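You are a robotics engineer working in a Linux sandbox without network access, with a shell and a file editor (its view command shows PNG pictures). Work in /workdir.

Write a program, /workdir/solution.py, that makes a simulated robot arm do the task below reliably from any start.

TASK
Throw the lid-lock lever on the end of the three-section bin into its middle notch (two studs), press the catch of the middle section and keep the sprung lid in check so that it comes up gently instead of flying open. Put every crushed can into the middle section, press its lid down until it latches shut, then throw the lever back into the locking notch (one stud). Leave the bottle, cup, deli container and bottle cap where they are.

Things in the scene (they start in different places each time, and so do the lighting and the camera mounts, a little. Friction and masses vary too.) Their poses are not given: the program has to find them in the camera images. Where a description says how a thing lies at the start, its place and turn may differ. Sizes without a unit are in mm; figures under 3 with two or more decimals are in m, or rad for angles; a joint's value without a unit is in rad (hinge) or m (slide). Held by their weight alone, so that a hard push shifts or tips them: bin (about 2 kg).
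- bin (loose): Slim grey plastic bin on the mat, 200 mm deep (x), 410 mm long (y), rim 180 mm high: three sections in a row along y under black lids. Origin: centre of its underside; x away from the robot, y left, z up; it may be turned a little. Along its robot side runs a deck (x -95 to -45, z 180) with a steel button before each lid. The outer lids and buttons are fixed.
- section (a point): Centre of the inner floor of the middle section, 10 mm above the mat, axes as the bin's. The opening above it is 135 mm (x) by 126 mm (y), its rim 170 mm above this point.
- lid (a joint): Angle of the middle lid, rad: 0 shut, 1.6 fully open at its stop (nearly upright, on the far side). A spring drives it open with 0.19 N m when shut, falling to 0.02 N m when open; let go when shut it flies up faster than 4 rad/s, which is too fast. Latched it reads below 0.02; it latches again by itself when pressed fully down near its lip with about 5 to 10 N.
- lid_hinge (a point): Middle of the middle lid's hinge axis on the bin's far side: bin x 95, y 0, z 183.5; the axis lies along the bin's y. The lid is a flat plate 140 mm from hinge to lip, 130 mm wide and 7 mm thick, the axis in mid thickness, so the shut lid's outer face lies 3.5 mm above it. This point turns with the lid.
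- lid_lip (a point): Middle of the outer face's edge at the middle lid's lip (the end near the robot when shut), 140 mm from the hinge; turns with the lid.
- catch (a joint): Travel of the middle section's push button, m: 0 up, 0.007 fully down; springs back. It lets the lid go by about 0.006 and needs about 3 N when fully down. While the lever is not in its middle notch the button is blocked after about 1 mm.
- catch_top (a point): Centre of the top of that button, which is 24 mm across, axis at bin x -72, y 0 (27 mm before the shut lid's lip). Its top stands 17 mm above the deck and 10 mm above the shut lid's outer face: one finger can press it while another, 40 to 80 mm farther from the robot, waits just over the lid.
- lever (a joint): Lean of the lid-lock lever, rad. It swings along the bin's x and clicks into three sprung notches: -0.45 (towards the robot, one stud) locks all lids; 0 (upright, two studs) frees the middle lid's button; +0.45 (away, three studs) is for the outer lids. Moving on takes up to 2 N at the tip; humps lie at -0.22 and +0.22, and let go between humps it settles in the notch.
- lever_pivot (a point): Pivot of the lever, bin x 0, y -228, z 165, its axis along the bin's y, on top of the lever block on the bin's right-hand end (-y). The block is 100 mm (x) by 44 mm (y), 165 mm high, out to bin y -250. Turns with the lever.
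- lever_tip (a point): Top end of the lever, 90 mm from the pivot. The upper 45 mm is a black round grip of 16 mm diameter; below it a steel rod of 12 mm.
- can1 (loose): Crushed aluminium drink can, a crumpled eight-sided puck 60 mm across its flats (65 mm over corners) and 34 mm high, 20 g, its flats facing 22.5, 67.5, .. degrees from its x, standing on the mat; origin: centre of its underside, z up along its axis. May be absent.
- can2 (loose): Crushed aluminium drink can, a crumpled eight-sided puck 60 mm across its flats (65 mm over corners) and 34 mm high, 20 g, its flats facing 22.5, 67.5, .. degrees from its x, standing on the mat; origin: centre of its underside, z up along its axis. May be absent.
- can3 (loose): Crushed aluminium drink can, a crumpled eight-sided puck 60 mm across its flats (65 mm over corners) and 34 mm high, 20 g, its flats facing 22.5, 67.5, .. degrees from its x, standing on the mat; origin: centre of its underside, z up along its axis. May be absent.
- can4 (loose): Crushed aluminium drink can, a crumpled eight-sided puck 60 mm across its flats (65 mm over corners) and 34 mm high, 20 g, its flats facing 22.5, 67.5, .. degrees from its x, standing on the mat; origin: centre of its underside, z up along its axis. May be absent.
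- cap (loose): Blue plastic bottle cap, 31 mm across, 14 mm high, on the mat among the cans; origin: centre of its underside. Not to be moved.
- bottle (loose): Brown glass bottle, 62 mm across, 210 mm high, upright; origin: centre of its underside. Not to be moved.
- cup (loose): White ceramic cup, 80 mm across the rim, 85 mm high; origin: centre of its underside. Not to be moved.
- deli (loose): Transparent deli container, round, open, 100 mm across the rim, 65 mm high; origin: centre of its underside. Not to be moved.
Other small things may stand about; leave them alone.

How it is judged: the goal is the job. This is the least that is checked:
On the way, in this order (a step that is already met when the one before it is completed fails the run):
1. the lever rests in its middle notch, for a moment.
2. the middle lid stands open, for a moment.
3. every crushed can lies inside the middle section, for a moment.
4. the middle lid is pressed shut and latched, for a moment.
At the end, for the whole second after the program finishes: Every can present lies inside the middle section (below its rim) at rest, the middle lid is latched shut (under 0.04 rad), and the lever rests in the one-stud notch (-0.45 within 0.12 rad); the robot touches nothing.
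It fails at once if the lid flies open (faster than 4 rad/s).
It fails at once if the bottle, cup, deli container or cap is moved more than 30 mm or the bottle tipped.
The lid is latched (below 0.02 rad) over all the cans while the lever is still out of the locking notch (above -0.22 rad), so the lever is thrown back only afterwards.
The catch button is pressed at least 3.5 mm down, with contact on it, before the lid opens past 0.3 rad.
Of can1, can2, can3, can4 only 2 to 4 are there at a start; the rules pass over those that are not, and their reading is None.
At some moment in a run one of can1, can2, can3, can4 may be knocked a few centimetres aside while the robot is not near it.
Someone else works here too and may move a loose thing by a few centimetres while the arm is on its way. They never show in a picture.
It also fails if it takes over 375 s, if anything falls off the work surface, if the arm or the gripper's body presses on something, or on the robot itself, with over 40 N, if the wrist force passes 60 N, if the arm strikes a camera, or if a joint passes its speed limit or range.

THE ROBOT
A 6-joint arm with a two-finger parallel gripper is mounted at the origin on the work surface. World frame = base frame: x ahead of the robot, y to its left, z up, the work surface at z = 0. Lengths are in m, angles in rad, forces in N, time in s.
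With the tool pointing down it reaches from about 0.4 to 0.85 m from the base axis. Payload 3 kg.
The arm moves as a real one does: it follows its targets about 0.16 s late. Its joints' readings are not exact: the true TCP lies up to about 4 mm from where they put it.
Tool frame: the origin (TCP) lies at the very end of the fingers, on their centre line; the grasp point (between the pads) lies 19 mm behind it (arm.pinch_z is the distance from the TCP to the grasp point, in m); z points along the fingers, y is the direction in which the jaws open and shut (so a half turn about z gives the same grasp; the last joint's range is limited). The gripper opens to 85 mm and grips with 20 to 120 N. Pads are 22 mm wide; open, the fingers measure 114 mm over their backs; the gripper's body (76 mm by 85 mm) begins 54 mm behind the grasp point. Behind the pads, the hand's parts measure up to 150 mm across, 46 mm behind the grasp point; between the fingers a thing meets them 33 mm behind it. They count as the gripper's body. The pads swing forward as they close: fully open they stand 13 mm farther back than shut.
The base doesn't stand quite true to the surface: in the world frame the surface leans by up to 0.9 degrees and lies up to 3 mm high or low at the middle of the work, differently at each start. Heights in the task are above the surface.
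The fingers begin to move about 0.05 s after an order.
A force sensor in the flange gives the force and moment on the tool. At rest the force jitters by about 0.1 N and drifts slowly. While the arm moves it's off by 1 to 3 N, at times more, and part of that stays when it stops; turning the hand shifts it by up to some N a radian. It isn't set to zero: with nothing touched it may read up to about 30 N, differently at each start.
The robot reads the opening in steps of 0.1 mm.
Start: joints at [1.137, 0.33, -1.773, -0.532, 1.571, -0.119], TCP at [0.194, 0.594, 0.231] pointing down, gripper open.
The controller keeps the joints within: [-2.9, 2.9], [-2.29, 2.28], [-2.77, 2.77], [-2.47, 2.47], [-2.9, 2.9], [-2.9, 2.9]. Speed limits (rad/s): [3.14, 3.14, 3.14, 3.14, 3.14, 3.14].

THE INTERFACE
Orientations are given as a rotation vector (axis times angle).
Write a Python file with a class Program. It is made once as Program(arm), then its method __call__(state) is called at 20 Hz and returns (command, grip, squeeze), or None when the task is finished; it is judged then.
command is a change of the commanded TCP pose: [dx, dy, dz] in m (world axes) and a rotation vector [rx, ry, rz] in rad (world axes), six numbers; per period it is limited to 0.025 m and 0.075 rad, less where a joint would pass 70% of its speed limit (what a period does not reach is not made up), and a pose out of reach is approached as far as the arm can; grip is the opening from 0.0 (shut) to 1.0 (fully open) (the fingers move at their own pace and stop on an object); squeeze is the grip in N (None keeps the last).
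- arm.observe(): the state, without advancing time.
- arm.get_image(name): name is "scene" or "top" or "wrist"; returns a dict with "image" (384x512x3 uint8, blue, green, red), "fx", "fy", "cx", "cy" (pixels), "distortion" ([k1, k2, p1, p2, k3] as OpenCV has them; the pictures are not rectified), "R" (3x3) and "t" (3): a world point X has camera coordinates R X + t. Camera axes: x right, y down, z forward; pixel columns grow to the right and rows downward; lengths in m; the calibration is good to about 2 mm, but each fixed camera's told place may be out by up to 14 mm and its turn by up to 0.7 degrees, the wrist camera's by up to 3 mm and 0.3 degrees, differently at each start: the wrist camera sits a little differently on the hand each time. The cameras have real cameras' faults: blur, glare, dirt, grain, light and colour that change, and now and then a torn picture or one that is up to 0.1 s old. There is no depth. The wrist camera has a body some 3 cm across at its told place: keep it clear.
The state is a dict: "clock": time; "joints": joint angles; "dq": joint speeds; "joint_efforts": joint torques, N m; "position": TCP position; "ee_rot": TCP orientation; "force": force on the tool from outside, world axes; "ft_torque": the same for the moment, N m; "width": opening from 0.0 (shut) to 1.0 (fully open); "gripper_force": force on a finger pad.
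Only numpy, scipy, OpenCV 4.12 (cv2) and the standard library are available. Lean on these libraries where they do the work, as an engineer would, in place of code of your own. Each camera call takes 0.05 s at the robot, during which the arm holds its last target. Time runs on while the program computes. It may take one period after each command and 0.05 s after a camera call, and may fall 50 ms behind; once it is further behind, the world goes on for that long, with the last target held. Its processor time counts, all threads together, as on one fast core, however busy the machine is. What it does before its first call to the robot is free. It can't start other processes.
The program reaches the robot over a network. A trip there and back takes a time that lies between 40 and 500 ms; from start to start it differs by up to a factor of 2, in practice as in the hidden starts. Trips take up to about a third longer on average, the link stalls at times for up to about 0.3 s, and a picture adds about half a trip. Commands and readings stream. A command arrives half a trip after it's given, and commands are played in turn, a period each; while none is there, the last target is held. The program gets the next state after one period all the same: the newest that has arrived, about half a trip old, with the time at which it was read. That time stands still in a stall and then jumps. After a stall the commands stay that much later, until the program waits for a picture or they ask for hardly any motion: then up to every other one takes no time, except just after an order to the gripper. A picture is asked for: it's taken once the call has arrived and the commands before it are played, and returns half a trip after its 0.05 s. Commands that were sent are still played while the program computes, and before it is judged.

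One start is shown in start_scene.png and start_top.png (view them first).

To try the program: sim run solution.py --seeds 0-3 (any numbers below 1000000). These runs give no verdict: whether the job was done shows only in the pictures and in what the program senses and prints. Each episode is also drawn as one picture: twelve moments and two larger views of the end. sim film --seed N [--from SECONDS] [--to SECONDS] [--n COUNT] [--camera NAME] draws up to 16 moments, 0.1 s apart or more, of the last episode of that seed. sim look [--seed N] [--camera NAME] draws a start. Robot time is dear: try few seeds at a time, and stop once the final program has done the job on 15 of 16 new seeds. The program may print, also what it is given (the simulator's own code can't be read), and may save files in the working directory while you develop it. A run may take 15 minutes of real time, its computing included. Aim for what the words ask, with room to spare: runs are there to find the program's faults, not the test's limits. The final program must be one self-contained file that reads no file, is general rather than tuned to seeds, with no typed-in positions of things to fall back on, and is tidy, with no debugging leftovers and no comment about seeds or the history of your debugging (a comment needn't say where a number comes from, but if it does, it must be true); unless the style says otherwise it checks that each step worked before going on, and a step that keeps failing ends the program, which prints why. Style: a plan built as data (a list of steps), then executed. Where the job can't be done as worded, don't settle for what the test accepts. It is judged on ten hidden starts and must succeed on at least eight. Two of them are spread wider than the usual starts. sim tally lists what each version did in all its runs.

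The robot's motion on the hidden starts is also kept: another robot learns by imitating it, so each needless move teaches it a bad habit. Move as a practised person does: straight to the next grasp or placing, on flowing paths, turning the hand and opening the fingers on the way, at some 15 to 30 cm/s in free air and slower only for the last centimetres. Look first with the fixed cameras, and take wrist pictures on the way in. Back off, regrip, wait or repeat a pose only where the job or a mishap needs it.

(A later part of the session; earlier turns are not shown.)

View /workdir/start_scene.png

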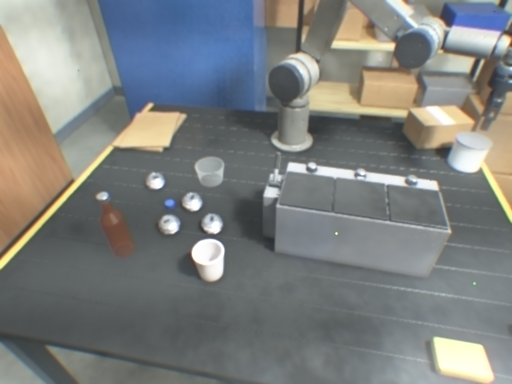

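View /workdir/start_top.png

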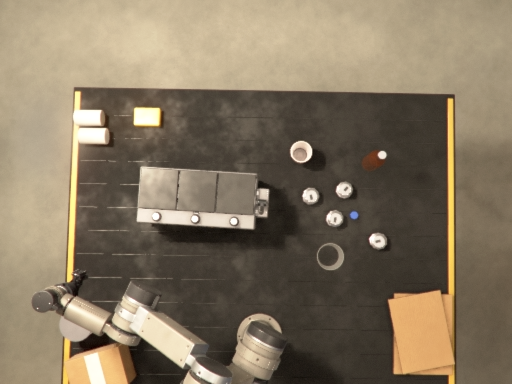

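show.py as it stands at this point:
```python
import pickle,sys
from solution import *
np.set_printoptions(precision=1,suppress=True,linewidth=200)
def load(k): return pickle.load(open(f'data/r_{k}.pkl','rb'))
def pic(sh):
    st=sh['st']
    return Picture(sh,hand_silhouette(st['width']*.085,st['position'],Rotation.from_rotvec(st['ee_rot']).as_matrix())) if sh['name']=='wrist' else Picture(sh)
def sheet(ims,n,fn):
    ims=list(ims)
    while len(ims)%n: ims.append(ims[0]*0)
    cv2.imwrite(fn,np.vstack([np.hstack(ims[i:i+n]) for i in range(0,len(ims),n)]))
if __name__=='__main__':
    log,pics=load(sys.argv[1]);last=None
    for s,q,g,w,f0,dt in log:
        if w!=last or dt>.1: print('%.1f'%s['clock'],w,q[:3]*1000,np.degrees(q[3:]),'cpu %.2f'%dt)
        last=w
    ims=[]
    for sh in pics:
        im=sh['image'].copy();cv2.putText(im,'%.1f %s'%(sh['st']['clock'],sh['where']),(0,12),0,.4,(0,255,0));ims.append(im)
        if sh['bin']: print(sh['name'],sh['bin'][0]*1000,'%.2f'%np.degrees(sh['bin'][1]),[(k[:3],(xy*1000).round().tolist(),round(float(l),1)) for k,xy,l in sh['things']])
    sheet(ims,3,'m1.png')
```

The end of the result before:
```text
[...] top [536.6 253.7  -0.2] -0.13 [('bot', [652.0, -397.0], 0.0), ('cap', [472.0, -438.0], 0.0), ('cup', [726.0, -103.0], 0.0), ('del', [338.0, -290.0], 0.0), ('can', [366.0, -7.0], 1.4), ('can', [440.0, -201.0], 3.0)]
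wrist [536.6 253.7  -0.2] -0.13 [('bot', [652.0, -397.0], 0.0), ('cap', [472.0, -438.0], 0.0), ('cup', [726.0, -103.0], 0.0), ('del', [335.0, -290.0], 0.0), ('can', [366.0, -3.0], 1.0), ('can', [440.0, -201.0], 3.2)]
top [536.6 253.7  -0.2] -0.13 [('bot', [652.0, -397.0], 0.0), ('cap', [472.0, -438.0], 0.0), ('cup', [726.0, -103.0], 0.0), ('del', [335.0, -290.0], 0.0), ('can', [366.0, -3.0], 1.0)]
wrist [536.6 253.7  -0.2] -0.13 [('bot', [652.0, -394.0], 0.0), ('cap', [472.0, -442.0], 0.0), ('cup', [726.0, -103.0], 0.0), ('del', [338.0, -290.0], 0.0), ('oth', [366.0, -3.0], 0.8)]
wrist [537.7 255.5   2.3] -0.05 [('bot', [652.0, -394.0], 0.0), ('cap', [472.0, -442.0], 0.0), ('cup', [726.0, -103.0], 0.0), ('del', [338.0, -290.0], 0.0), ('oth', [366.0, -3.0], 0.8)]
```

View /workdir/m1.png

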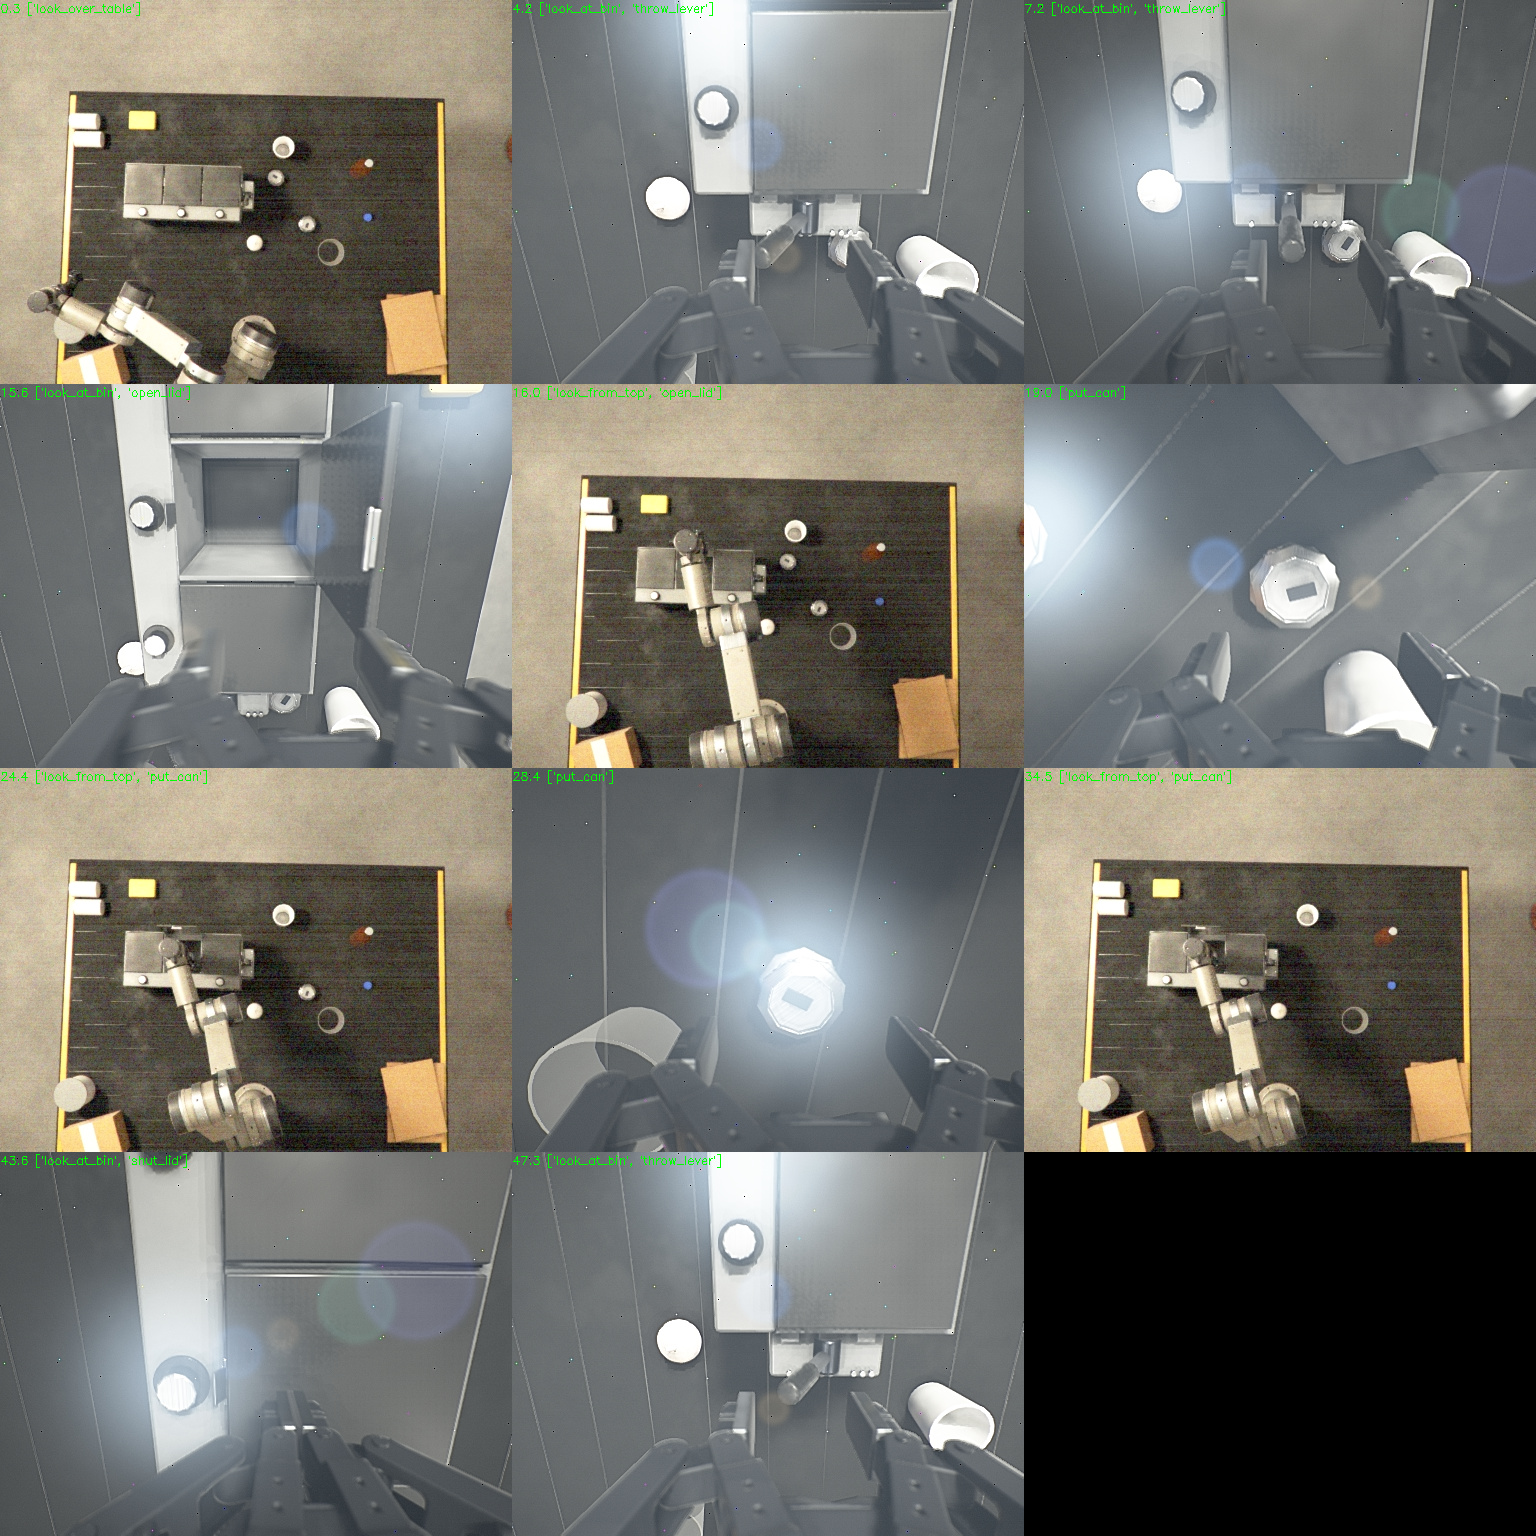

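```bash
cd /workdir; cat > forces.py <<'E'
from show import *
log,pics=load(sys.argv[1]);a,b=map(float,sys.argv[2:4]);n=int(sys.argv[4])
for s,q,g,w,f0,dt in log[::n]:
    if a<=s['clock']<=b: print('%.2f'%s['clock'],w,q[:3]*1000,s['position']*1000,s['force']-f0,'%.1f'%(s['width']*85))
E
python3 forces.py 0 4.5 7.2 3; echo; python3 forces.py 0 8.5 12.6 1; python3 forces.py 0 12.6 15.7 3;echo;  python3 forces.py 0 36 47 2;sim film --seed 2 --from 10.5 --to 15.5 --n 12; sim tally
```

```text
4.52 throw_lever/move/follow [512.3  43.9 273.2] [516.2  48.6 285.6] [0.6 0.4 0.7] 46.0
4.68 throw_lever/move/follow [506.1  36.5 254.4] [516.3  48.9 285.6] [0.6 0.4 0.6] 46.0
4.84 throw_lever/move/follow [500.6  29.6 237.1] [517.5  48.2 286.6] [ 0.3  1.1 -0.1] 46.0
4.97 throw_lever/move/follow [504.2  26.6 229.5] [516.1  45.4 280.9] [-0.2  0.2  0.5] 46.0
5.13 throw_lever/move/follow [518.5  26.3 229.1] [509.8  38.4 262.1] [-0.1 -0.4  0.1] 46.0
5.28 throw_lever/move/follow [527.8  26.2 229.1] [504.5  31.6 244.9] [-0.1  0.3 -0.2] 46.0
5.44 throw_lever/move/follow [536.4  26.1 229.1] [505.6  27.6 233.7] [-0.5  0.6  0.7] 46.0
5.59 throw_lever/move/follow [543.9  26.1 229.1] [513.5  26.7 227.6] [-8.6  1.6  8.1] 46.0
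5.74 throw_lever/wait [545.3  26.1 229.1] [524.5  25.7 228. ] [-2.   0.3  2.3] 46.0
5.88 throw_lever/move/follow [545.2  26.4 230.4] [534.4  24.7 229.5] [-0.2 -0.2  0.3] 46.0
6.05 throw_lever/move/follow [544.5  28.8 241.2] [543.3  23.9 230.3] [-0.4  0.5  0.3] 46.0
6.19 throw_lever/move/follow [543.1  33.4 260.8] [545.4  24.2 229.9] [0.  0.3 0. ] 46.0
6.33 throw_lever/move/follow [541.9  37.5 278.8] [545.5  25.6 230.2] [ 0.7 -0.3 -0.3] 46.0
6.47 throw_lever/move/follow [541.4  39.  285.5] [544.5  27.8 234.1] [ 0.   0.5 -1. ] 46.0
6.64 throw_lever/look_at_bin/wait [541.4  39.1 285.9] [543.7  32.5 254.5] [-0.4  0.2 -0.7] 46.0
6.79 open_lid/move/follow [541.4  39.4 285.8] [542.7  36.6 272.1] [ 0.8  0.7 -0. ] 46.0

8.53 open_lid/move/follow [490.2 251.3 215. ] [504.4 198.5 258.4] [ 0.7 -0.3  0.2] 46.0
8.59 open_lid/move/follow [489.9 252.3 212.2] [500.8 213.4 252.4] [ 1.   0.2 -1. ] 46.0
8.64 open_lid/move/follow [489.7 253.2 209.4] [498.5 222.6 248. ] [ 1.1 -0.  -0.3] 46.0
8.69 open_lid/move/follow [489.6 253.8 206.5] [496.6 230.  243.6] [ 0.2  0.1 -0.2] 46.0
8.72 open_lid/move/follow [489.5 254.1 203.9] [495.6 234.1 240.5] [ 1.5  0.5 -1. ] 46.0
8.77 open_lid/move/follow [489.4 254.3 201.8] [494.4 238.4 236.4] [-0.1  0.4 -0.5] 46.0
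8.84 open_lid/move/follow [489.4 254.3 200.7] [492.7 244.  229.6] [-0.3  0.4  0.6] 46.0
8.88 open_lid/move/follow [489.4 254.4 200.3] [492.2 245.8 227. ] [ 0.6  0.3 -0.4] 46.0
8.94 open_lid/press [489.4 254.4 200.3] [491.3 248.6 222.3] [ 0.1  0.5 -0.5] 46.0
8.99 open_lid/press [489.4 254.4 200.2] [490.9 250.2 219.1] [-0.5  0.2  0.9] 46.0
9.03 open_lid/press [489.4 254.4 200.2] [490.6 251.1 217. ] [-0.4 -0.5 -0.2] 46.0
9.07 open_lid/press [489.4 254.4 200.1] [490.3 252.2 213.9] [-0.2  0.4  0.2] 46.0
9.13 open_lid/press [489.4 254.4 200.1] [490.  253.1 210.4] [ 0.  -0.7 -0.5] 46.0
9.19 open_lid/press [489.4 254.4 200. ] [489.8 253.8 207.1] [ 0.4  0.2 -0.5] 46.0
9.23 open_lid/press [489.4 254.4 199.7] [489.7 254.1 205.2] [ 0.4  0.5 -0.5] 46.0
9.29 open_lid/press [489.4 254.4 199.4] [489.6 254.3 203.1] [ 0.4 -0.  -0.2] 46.0
9.34 open_lid/press [489.4 254.4 199.1] [489.6 254.5 202.1] [0.4 0.4 0.2] 46.0
9.39 open_lid/press [489.4 254.4 198.8] [489.6 254.5 201.5] [0.2 0.2 0.3] 46.0
9.43 open_lid/press [489.4 254.4 198.5] [489.6 254.6 201.2] [0.2 0.5 0.5] 46.0
9.49 open_lid/press [489.4 254.4 198.2] [489.6 254.6 201. ] [-0.1 -0.   0.3] 46.0
9.53 open_lid/press [489.4 254.4 197.9] [489.6 254.6 200.9] [-0.1 -0.2  0.5] 46.0
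9.59 open_lid/press [489.4 254.4 197.6] [489.6 254.6 200.8] [-0.2 -0.1  0.5] 46.0
9.62 open_lid/press [489.4 254.4 197.3] [489.6 254.6 200.7] [-0.2  0.   0.4] 46.0
9.62 open_lid/press [489.4 254.4 197. ] [489.6 254.6 200.7] [-0.2  0.   0.4] 46.0
9.73 open_lid/press [489.4 254.4 196.7] [489.6 254.6 200.3] [-0.  -0.1  0.4] 46.0
9.80 open_lid/press [489.4 254.4 196.4] [489.5 254.6 199.9] [0.  0.  0.4] 46.0
9.83 open_lid/press [489.4 254.4 196.1] [489.5 254.6 199.7] [0.1 0.2 0.4] 46.0
9.88 open_lid/press [489.4 254.4 195.8] [489.5 254.6 199.4] [ 0.1  0.3 -0.1] 46.0
9.93 open_lid/press [489.4 254.4 195.5] [489.5 254.6 199.2] [-0.2 -0.1 -0.1] 46.0
9.98 open_lid/press [489.4 254.4 195.2] [489.5 254.6 198.9] [-0.1 -0.  -0. ] 46.0
10.04 open_lid/press [489.4 254.4 194.9] [489.5 254.6 198.6] [-0.1  0.3  0.3] 46.0
10.09 open_lid/press [489.4 254.4 194.6] [489.5 254.6 198.3] [ 0.3 -0.  -0. ] 46.0
10.14 open_lid/press [489.4 254.4 194.3] [489.5 254.6 198. ] [ 0.3  0.1 -0.3] 46.0
10.20 open_lid/press [489.4 254.4 194. ] [489.5 254.6 197.6] [ 0.1 -0.1 -0. ] 46.0
10.24 open_lid/press [489.4 254.4 193.7] [489.5 254.6 197.4] [ 0.2 -0.2 -0. ] 46.0
10.28 open_lid/press [489.4 254.4 193.4] [489.5 254.6 197.2] [ 0.3  0.1 -0.2] 46.0
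10.35 open_lid/press [489.4 254.4 193.1] [489.5 254.6 196.8] [ 0.1  0.1 -0.2] 46.0
10.38 open_lid/press [489.4 254.4 192.8] [489.5 254.6 196.7] [-0.1 -0.   0.6] 46.0
10.44 open_lid/press [489.4 254.4 192.5] [489.5 254.6 196.2] [-0.  -0.2  0.8] 46.0
10.48 open_lid/press [489.4 254.4 192.2] [489.5 254.6 196. ] [-0.5 -0.1  0.6] 46.0
10.53 open_lid/press [489.4 254.4 191.9] [489.6 254.6 195.8] [-0.5  0.   0.7] 46.0
10.58 open_lid/press [489.4 254.4 191.6] [489.5 254.6 195.4] [-0.2 -0.4  1. ] 46.0
10.64 open_lid/press [489.4 254.4 191.3] [489.6 254.6 195.1] [-0.3  0.1  1.1] 46.0
10.70 open_lid/press [489.4 254.4 191. ] [489.5 254.6 194.7] [0.1 0.6 1.4] 46.0
10.75 open_lid/press [489.4 254.4 190.7] [489.6 254.6 194.4] [-0.1  0.4  1.3] 46.0
10.79 open_lid/press [489.4 254.4 190.4] [489.6 254.6 194.2] [-0.3  0.2  1.7] 46.0
10.83 open_lid/press [489.4 254.4 190.1] [489.6 254.7 194. ] [-0.5 -0.   1.8] 46.0
10.88 open_lid/press [489.4 254.4 189.8] [489.6 254.6 193.6] [-0.8 -0.   1.7] 46.0
10.94 open_lid/press [489.4 254.4 189.5] [489.5 254.6 193.3] [-0.4  0.1  1.7] 46.0
11.00 open_lid/press [489.4 254.4 189.2] [489.6 254.6 192.9] [-0.2  0.2  1.8] 46.0
11.03 open_lid/press [489.4 254.4 188.9] [489.6 254.7 192.7] [-0.2 -0.   1.8] 46.0
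11.08 open_lid/press [489.4 254.4 188.6] [489.6 254.6 192.4] [-0.1  0.3  2. ] 46.0
11.14 open_lid/press [489.4 254.4 188.3] [489.6 254.6 192.1] [-0.   0.7  1.6] 46.0
11.19 open_lid/press [489.4 254.4 188. ] [489.6 254.7 191.8] [0.1 0.7 1.8] 46.0
11.24 open_lid/press [489.4 254.4 187.7] [489.5 254.6 191.4] [0.1 0.8 1.6] 46.0
11.29 open_lid/press [489.4 254.4 187.7] [489.5 254.6 191.1] [0.1 0.6 3.8] 46.0
11.34 open_lid/press [489.4 254.4 187.6] [489.6 254.7 190.9] [-2.3 -0.7  4.2] 46.0
11.40 open_lid/press [489.4 254.4 187.6] [489.6 254.6 190.6] [-1.9 -0.4  4.5] 46.0
11.44 open_lid/press [489.4 254.4 187.5] [489.6 254.7 190.3] [-2.3 -0.6  4.4] 46.0
11.49 open_lid/press [489.4 254.4 187.5] [489.6 254.7 190. ] [-2.3 -0.5  4.3] 46.0
11.54 open_lid/press [489.4 254.4 187.4] [489.6 254.6 189.7] [-2.2 -0.4  4.6] 46.0
11.60 open_lid/move/follow [489.4 254.4 187.8] [489.6 254.7 189.5] [-4.5 -1.   8.2] 46.0
11.64 open_lid/move/follow [489.5 254.4 189. ] [489.7 254.7 189.4] [-6.5 -1.9 11. ] 46.0
11.68 open_lid/move/follow [489.7 254.4 191.5] [489.7 254.7 189.3] [-8.3 -3.2 13.4] 46.0
11.74 open_lid/move/follow [490.1 254.4 195.3] [489.9 254.7 189.2] [-10.5  -4.2  16.8] 46.0
11.79 open_lid/move/follow [490.6 254.4 200.1] [489.9 254.8 189.1] [-11.3  -4.6  18.4] 46.1
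11.84 open_lid/move/follow [491.4 254.4 205. ] [489.9 254.8 189.1] [-12.   -5.   19.1] 46.1
11.87 open_lid/move/follow [492.4 254.4 209.9] [489.9 254.8 189.1] [-12.2  -5.1  19.6] 46.1
11.93 open_lid/move/follow [493.7 254.3 214.7] [489.9 254.8 189.1] [-12.9  -5.5  20.5] 46.1
11.98 open_lid/move/follow [495.2 254.3 219.4] [489.9 254.8 189.1] [-13.1  -5.6  20.6] 46.1
12.03 open_lid/move/follow [496.9 254.3 224.1] [489.9 254.8 189.1] [-13.   -5.7  20.7] 46.1
12.09 open_lid/move/follow [498.9 254.3 228.7] [489.9 254.8 189.1] [-13.1  -5.7  20.6] 46.1
12.15 open_lid/move/follow [501.  254.3 233.2] [489.5 254.6 189. ] [ 0.3  1.1 19.9] 46.1
12.19 open_lid/move/follow [503.3 254.3 237.6] [489.  254.4 189.8] [3.8 1.  4.1] 46.0
12.24 open_lid/move/follow [505.8 254.3 241.9] [488.3 254.2 191.6] [1.6 0.2 0. ] 46.0
12.28 open_lid/move/follow [508.4 254.3 246.1] [488.4 254.2 194.4] [ 1.1 -0.9  1.4] 46.0
12.34 open_lid/move/follow [511.3 254.3 250.1] [489.3 254.5 199.6] [ 0.  -1.   1.2] 46.0
12.39 open_lid/move/follow [514.3 254.3 254.1] [490.3 254.9 204.2] [-0.4 -0.7  0.9] 46.0
12.44 open_lid/move/follow [517.5 254.3 257.9] [491.5 255.3 208.9] [ 0.5 -0.6  1. ] 46.0
12.49 open_lid/move/follow [520.8 254.3 261.6] [492.9 255.8 213.5] [ 0.2 -1.6  0.4] 46.0
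12.53 open_lid/move/follow [524.3 254.3 265.2] [494.2 256.3 217.3] [-0.1 -1.   0.5] 46.0
12.59 open_lid/move/follow [527.9 254.3 268.6] [496.2 257.  222.6] [-0.2 -1.4 -0. ] 46.0
12.64 open_lid/move/follow [531.7 254.3 271.8] [498.1 257.7 227. ] [-0.3 -1.   1.5] 46.0
12.79 open_lid/move/follow [543.8 254.2 280.5] [505.4 258.6 239.7] [-0.1  0.3  0.8] 46.0
12.93 open_lid/move/follow [556.9 254.2 287.6] [514.1 258.8 252.9] [ 0.7 -0.3  0.1] 46.0
13.09 open_lid/move/follow [570.8 254.2 293. ] [525.4 259.  267. ] [ 0.2 -0.2  0.7] 46.0
13.24 open_lid/move/follow [585.3 254.1 296.6] [537.2 259.1 276.2] [0.4 0.1 0.3] 46.0
13.38 open_lid/move/follow [600.1 254.1 298.3] [549.3 259.2 283.4] [-0.  -0.6  0. ] 46.0
13.54 open_lid/move/follow [614.8 254.  298.2] [563.7 259.4 289.6] [-0.3  0.4  0.1] 46.0
13.69 open_lid/move/follow [622.4 254.  297.8] [578.  259.5 293.6] [ 0.4 -0.1  0. ] 46.0
13.84 open_lid/move/follow [622.8 254.  299.3] [592.8 259.6 295.9] [ 0.4 -0.6  0.1] 46.0
13.99 open_lid/move/follow [622.8 254.  311.6] [607.3 259.7 296.3] [-0.1  0.1 -0.1] 46.0
14.14 open_lid/move/follow [622.5 253.7 332.4] [617.6 258.  296.7] [1.  0.4 0.6] 46.0
14.29 open_lid/move/follow [617.8 247.6 344.1] [621.3 256.  298.9] [-0.1  0.5 -0.9] 46.0
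14.44 open_lid/move/follow [606.  232.2 345.6] [622.6 255.  305.3] [ 0.2  0.1 -0.2] 46.0
14.60 open_lid/move/follow [592.8 215.1 345.6] [622.8 254.2 322.7] [0.3 0.9 0.4] 46.0
14.75 open_lid/move/follow [585.2 205.3 345.6] [619.3 249.  338.5] [ 0.4  0.7 -1.1] 46.0
14.88 open_lid/look_at_bin/wait [584.3 204.1 345.6] [611.3 237.5 347.1] [ 0.4  0.8 -0.1] 46.0
15.04 open_lid/look_at_bin/wait [584.3 204.1 345.6] [596.6 220.  346.3] [-0.2 -0.1  0.2] 46.0

36.05 shut_lid/move/follow [588.7 253.6 348.3] [549.4 254.2 317.3] [-1.5  1.  -0.2] 0.0
36.15 shut_lid/move/follow [603.6 253.5 348.3] [551.7 255.  330.8] [-0.8  1.9 -1.3] 0.0
36.25 shut_lid/move/follow [618.5 253.5 348.3] [556.2 256.4 342.8] [-0.7  1.6  0.5] 0.0
36.35 shut_lid/move/follow [633.3 253.5 348.3] [563.9 258.3 347.5] [-1.6  0.6  0.1] 0.0
36.45 shut_lid/move/follow [647.7 253.4 348.3] [575.6 258.8 348.7] [-0.6 -0.2 -0.9] 0.0
36.55 shut_lid/move/follow [659.4 253.4 348. ] [589.4 259.1 349. ] [-0.4  1.2 -0.3] 0.0
36.65 shut_lid/move/follow [667.4 253.4 344.4] [604.  259.2 349.1] [-0.4  0.7  0.2] 0.0
36.75 shut_lid/move/follow [672.1 253.4 335.9] [618.8 259.3 349.2] [-1.   0.  -0.1] 0.0
36.85 shut_lid/move/follow [674.3 253.4 322.2] [633.5 259.4 349.2] [ 0.3  0.8 -0.8] 0.0
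36.95 shut_lid/move/follow [674.5 253.4 309.2] [646.7 259.5 349. ] [-0.7  1.2 -0.5] 0.0
37.06 shut_lid/move/follow [674.5 253.4 302.7] [657.8 259.5 347. ] [ 0.8  1.2 -0.3] 0.0
37.15 shut_lid/move/follow [674.5 253.4 301.1] [662.9 259.2 340.6] [ 1.2 -0.4 -0.3] 0.0
37.25 shut_lid/move/follow [673.  253.4 301.1] [668.6 259.3 333.7] [1.2 1.1 2.9] 0.0
37.35 shut_lid/move/follow [666.4 253.4 301.1] [671.6 259.1 322.6] [0.8 1.8 2. ] 0.0
37.45 shut_lid/move/follow [653.6 253.4 301.1] [672.4 258.5 312.2] [0.2 0.7 1. ] 0.0
37.56 shut_lid/move/follow [638.9 253.5 301. ] [673.2 256.9 305.7] [0.4 0.7 1.7] 0.0
37.59 shut_lid/move/follow [624.2 253.5 299.9] [673.3 256.4 304.7] [ 1.2 -0.3  2. ] 0.0
37.59 shut_lid/move/follow [609.8 253.5 297.1] [673.3 256.4 304.7] [ 1.2 -0.3  2. ] 0.0
37.86 shut_lid/move/follow [595.8 253.6 292.5] [662.2 252.5 296.8] [ 0.7 -0.2  2. ] 0.0
37.92 shut_lid/move/follow [582.5 253.6 286.2] [658.5 251.5 297.6] [ 0.  -0.3  1.5] 0.0
38.03 shut_lid/move/follow [570.  253.6 278.2] [654.6 250.4 299. ] [1.6 0.4 1.5] 0.0
38.13 shut_lid/move/follow [558.7 253.6 268.8] [645.5 249.7 299.5] [1.9 0.8 0.7] -0.0
38.25 shut_lid/move/follow [548.7 253.7 258. ] [630.2 249.9 298.9] [ 0.3 -0.   2.6] -0.0
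38.35 shut_lid/move/follow [540.  253.7 246. ] [616.2 250.1 296.7] [1.2 0.8 2.3] -0.0
38.45 shut_lid/move/follow [533.  253.7 233.2] [602.2 250.3 292.8] [2.1 0.6 1.2] -0.0
38.55 shut_lid/move/follow [528.5 253.7 222.2] [588.8 250.4 287.1] [1.4 1.4 1.7] -0.0
38.65 shut_lid/move/follow [526.4 253.7 215.6] [576.2 250.5 279.8] [1.4 1.9 1.9] -0.0
38.76 shut_lid/move/follow [525.  253.7 209.8] [563.6 250.6 270.1] [0.6 1.9 1.7] -0.0
38.85 shut_lid/move/follow [523.8 253.7 204. ] [554.1 250.7 260.7] [1.3 0.9 2.1] -0.0
38.95 shut_lid/move/follow [522.7 253.7 198.5] [545.1 250.8 249.2] [2.  0.9 2.6] -0.0
39.05 shut_lid/move/follow [522.2 253.7 195.4] [537.6 250.8 237.5] [1.6 0.1 1.6] -0.0
39.15 shut_lid/press [522.1 253.7 195. ] [532.6 250.9 229.5] [1.9 0.7 1.6] -0.0
39.25 shut_lid/press [522.1 253.7 194.9] [529.6 251.1 222.9] [ 1.3 -0.4  2.8] -0.0
39.35 shut_lid/press [522.1 253.7 194.8] [527.1 251.9 215.2] [ 2.  -1.   3.1] -0.0
39.44 shut_lid/press [522.1 253.7 194.7] [525.3 252.7 208.7] [ 2.3 -0.1  2.3] -0.0
39.56 shut_lid/press [522.1 253.7 194.6] [523.6 253.4 201.6] [ 1.5 -0.2  2.2] -0.0
39.65 shut_lid/press [522.1 253.7 194. ] [523.  253.6 198.2] [ 3.1 -1.4  4.2] -0.0
39.75 shut_lid/press [522.1 253.7 193.4] [522.7 253.8 196.6] [ 3.4 -1.6  4.6] -0.0
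39.85 shut_lid/press [522.1 253.7 192.8] [522.5 253.9 195.9] [ 3.1 -1.1  4.2] -0.0
39.95 shut_lid/press [522.1 253.7 192.2] [522.4 253.9 195.5] [ 3.1 -1.1  4.6] -0.0
40.05 shut_lid/press [522.1 253.7 191.6] [522.3 254.  195.2] [ 2.9 -1.7  4.7] -0.0
40.15 shut_lid/press [522.1 253.7 191. ] [522.3 253.9 194.6] [ 3.6 -2.1  4.8] -0.0
40.25 shut_lid/press [522.1 253.7 190.4] [522.3 254.  193.9] [ 3.8 -2.1  5.2] -0.0
40.35 shut_lid/press [522.1 253.7 189.8] [522.2 254.  193.2] [ 3.  -1.2  4.2] -0.0
40.45 shut_lid/press [522.1 253.7 189.2] [522.  254.1 192.4] [ 2.5 -0.2  3.1] -0.0
40.54 shut_lid/press [522.1 253.7 188.6] [522.  254.  191.9] [ 1.5 -0.3  3. ] -0.0
40.62 shut_lid/press [522.1 253.7 188. ] [522.  254.1 191.4] [ 0.9 -0.   3.1] -0.0
40.73 shut_lid/press [522.1 253.7 187.4] [521.9 254.1 190.7] [0.6 0.4 1.7] -0.0
40.84 shut_lid/press [522.1 253.7 186.8] [521.9 254.1 190. ] [0.5 0.7 1.5] 0.0
40.95 shut_lid/press [522.1 253.7 186.2] [522.  254.1 189.5] [-0.4  0.6  2.7] 0.0
41.05 shut_lid/press [522.1 253.7 185.6] [522.1 254.1 189. ] [-0.8  0.3  2.9] -0.0
41.12 shut_lid/press [522.1 253.7 185. ] [522.1 254.1 188.6] [-1.4 -0.   4. ] -0.0
41.24 shut_lid/press [522.1 253.7 184.4] [522.1 254.2 187.9] [-2.3  0.1  5.2] -0.0
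41.36 shut_lid/press [522.1 253.7 183.8] [522.1 254.2 187.3] [-3.2 -0.3  5.5] -0.0
41.44 shut_lid/press [522.1 253.7 183.2] [522.2 254.2 186.8] [-3.8 -0.7  6.5] -0.0
41.55 shut_lid/press [522.1 253.7 182.8] [522.2 254.2 186.2] [-3.5 -1.3  7.3] -0.0
41.65 shut_lid/press [522.1 253.7 182.5] [522.2 254.2 185.7] [-4.6 -1.   7.9] -0.0
41.74 shut_lid/press [522.1 253.7 182.4] [522.2 254.2 185.1] [-5.3 -1.1  8.7] -0.0
41.86 shut_lid/press [522.1 253.7 182.3] [522.2 254.2 184.5] [-6.  -1.6  9.5] -0.0
41.96 shut_lid/press [522.1 253.7 181.9] [522.3 254.2 184.1] [-6.3 -1.5 10.2] -0.0
42.04 shut_lid/press [522.1 253.7 181.6] [522.3 254.3 183.8] [-6.5 -1.6 10.9] -0.0
42.13 shut_lid/press [522.1 253.7 181.5] [522.3 254.3 183.6] [-6.8 -1.6 11.1] -0.0
42.24 shut_lid/press [522.1 253.7 181.1] [522.3 254.3 183.4] [-6.9 -1.9 11.3] -0.0
42.36 shut_lid/move/follow [522.1 253.7 181.4] [522.3 254.3 183.2] [-6.9 -2.  12.1] -0.0
42.44 shut_lid/move/follow [522.6 253.7 185.1] [522.3 254.3 182.9] [-6.8 -2.  12.2] -0.0
42.55 shut_lid/move/follow [523.5 253.7 193.6] [522.3 254.3 182.7] [-7.  -2.2 12.7] -0.0
42.65 shut_lid/move/follow [524.7 253.7 203.4] [522.4 254.3 182.5] [-7.  -2.4 13.1] -0.0
42.75 shut_lid/move/follow [525.6 253.7 211.9] [522.4 254.3 182.4] [-7.2 -2.3 12.9] -0.0
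42.85 shut_lid/move/follow [526.1 253.7 215.5] [522.4 254.3 182.4] [-7.4 -2.5 13. ] -0.0
42.95 shut_lid/look_at_bin/wait [526.1 253.7 215.9] [521.8 254.1 183.5] [ 6.6  1.2 10.5] 0.0
43.04 shut_lid/look_at_bin/wait [526.1 253.7 215.9] [521.6 254.  188.9] [1.6 0.1 2.9] 0.0
43.15 throw_lever/move/follow [526.1 253.4 215.9] [522.2 254.3 198.1] [0.5 0.6 2.5] 0.0
43.69 throw_lever/move/follow [526.4 249.9 216.3] [525.4 255.3 216. ] [0.6 1.  1.5] 0.0
43.80 throw_lever/move/follow [527.2 240.2 217.2] [525.5 255.3 216.2] [1.  0.7 1.7] 0.0
43.80 throw_lever/move/follow [528.4 224.  218.9] [525.5 255.3 216.2] [1.  0.7 1.7] 0.0
43.98 throw_lever/move/follow [530.2 201.3 221.1] [525.8 254.6 216.4] [0.8 0.3 1.1] 8.3
44.08 throw_lever/move/follow [532.1 174.7 223.5] [526.4 253.5 216.8] [1.1 0.2 1.2] 23.2
44.20 throw_lever/move/follow [533.8 147.7 225.7] [526.8 252.8 217.3] [0.8 0.4 1. ] 41.8
44.30 throw_lever/move/follow [535.2 120.6 227.5] [528.2 250.1 219. ] [0.2 1.2 1.1] 46.0
44.41 throw_lever/move/follow [536.3  93.6 228.9] [529.9 240.8 221.1] [-0.   1.4  1.9] 46.0
44.50 throw_lever/move/follow [537.   68.2 229.9] [530.  226.5 221.2] [0.6 1.2 1.3] 46.0
44.60 throw_lever/move/follow [537.4  48.5 230.3] [531.6 205.5 223. ] [0.6 1.5 1.1] 46.0
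44.70 throw_lever/move/follow [537.5  35.3 230.5] [533.5 180.5 225.3] [1.  1.3 0.7] 46.0
44.79 throw_lever/move/follow [537.5  29.  230.5] [535.2 156.4 227.3] [1.1 1.2 1.5] 46.0
44.90 throw_lever/move/follow [537.5  27.5 230.5] [536.8 127.2 229.4] [0.  0.2 1.8] 46.0
45.00 throw_lever/move/follow [536.   27.5 230.5] [537.9 100.3 230.9] [ 0.4 -0.5  0.5] 46.0
45.10 throw_lever/move/follow [529.9  27.5 230.5] [538.6  75.3 231.9] [0.9 0.5 1.5] 46.0
45.20 throw_lever/move/follow [520.5  27.5 230.5] [538.9  54.7 232.5] [-0.2 -0.1  2.1] 46.0
45.30 throw_lever/move/follow [514.   27.5 230.5] [538.8  40.  232.5] [0.5 0.7 1.7] 46.0
45.40 throw_lever/move/follow [508.3  27.5 230.5] [538.3  32.  232. ] [0.6 0.5 1.2] 46.0
45.49 throw_lever/move/follow [502.6  27.5 230.5] [537.9  29.  231.6] [0.6 0.3 1.1] 46.0
45.60 throw_lever/move/follow [497.1  27.5 230.5] [535.7  28.  231.1] [1.3 0.2 1.3] 46.0
45.67 throw_lever/move/follow [494.1  27.5 230.5] [531.6  27.9 230.7] [1.  0.2 1.3] 46.0
45.80 throw_lever/wait [493.8  27.5 230.5] [521.6  27.9 230. ] [-0.3  1.1  1.5] 46.0
45.89 throw_lever/move/follow [493.8  27.6 230.8] [515.3  27.9 230.1] [ 4.5  0.5 -0. ] 46.0
46.00 throw_lever/move/follow [494.   28.3 234. ] [509.1  27.9 230.4] [3.8 0.9 0.3] 46.0
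46.09 throw_lever/move/follow [494.6  30.3 242.6] [503.9  27.9 230.5] [2.5 1.1 0.6] 46.0
46.20 throw_lever/move/follow [495.5  33.3 255.5] [498.5  27.8 230.8] [1.8 0.7 1.1] 46.0
46.30 throw_lever/move/follow [496.5  36.3 269. ] [495.3  27.8 230.9] [1.  0.1 0.9] 46.0
46.40 throw_lever/move/follow [497.3  38.9 280.3] [494.3  27.8 231.2] [0.5 0.9 1.3] 46.0
46.50 throw_lever/move/follow [497.7  40.2 285.9] [494.4  27.8 232.9] [1.5 0.5 1.4] 46.0
46.59 throw_lever/move/follow [497.8  40.5 287.3] [492.6  28.  234.9] [-0.2 -0.  -0.6] 46.0
46.69 throw_lever/look_at_bin/wait [497.8  40.5 287.3] [493.7  28.1 244.4] [0.6 0.2 0.8] 46.0
46.79 throw_lever/look_at_bin/wait [497.8  40.5 287.3] [494.9  30.3 256.6] [ 0.1 -0.5  1.3] 46.0
picture: /workdir/pics/part_0_2.png
version 1, probe0.py: 1 runs, on seeds 2; peak wrist force 0 N, highest fall 0 mm
version 2, probe1.py: 1 runs, on seeds 2; peak wrist force 15 N, highest fall 0 mm
version 3, dev.py: 1 runs, on seeds 2; peak wrist force 25 N, highest fall 99 mm
The program as it stands hasn't run.
```

View /workdir/pics/part_0_2.png

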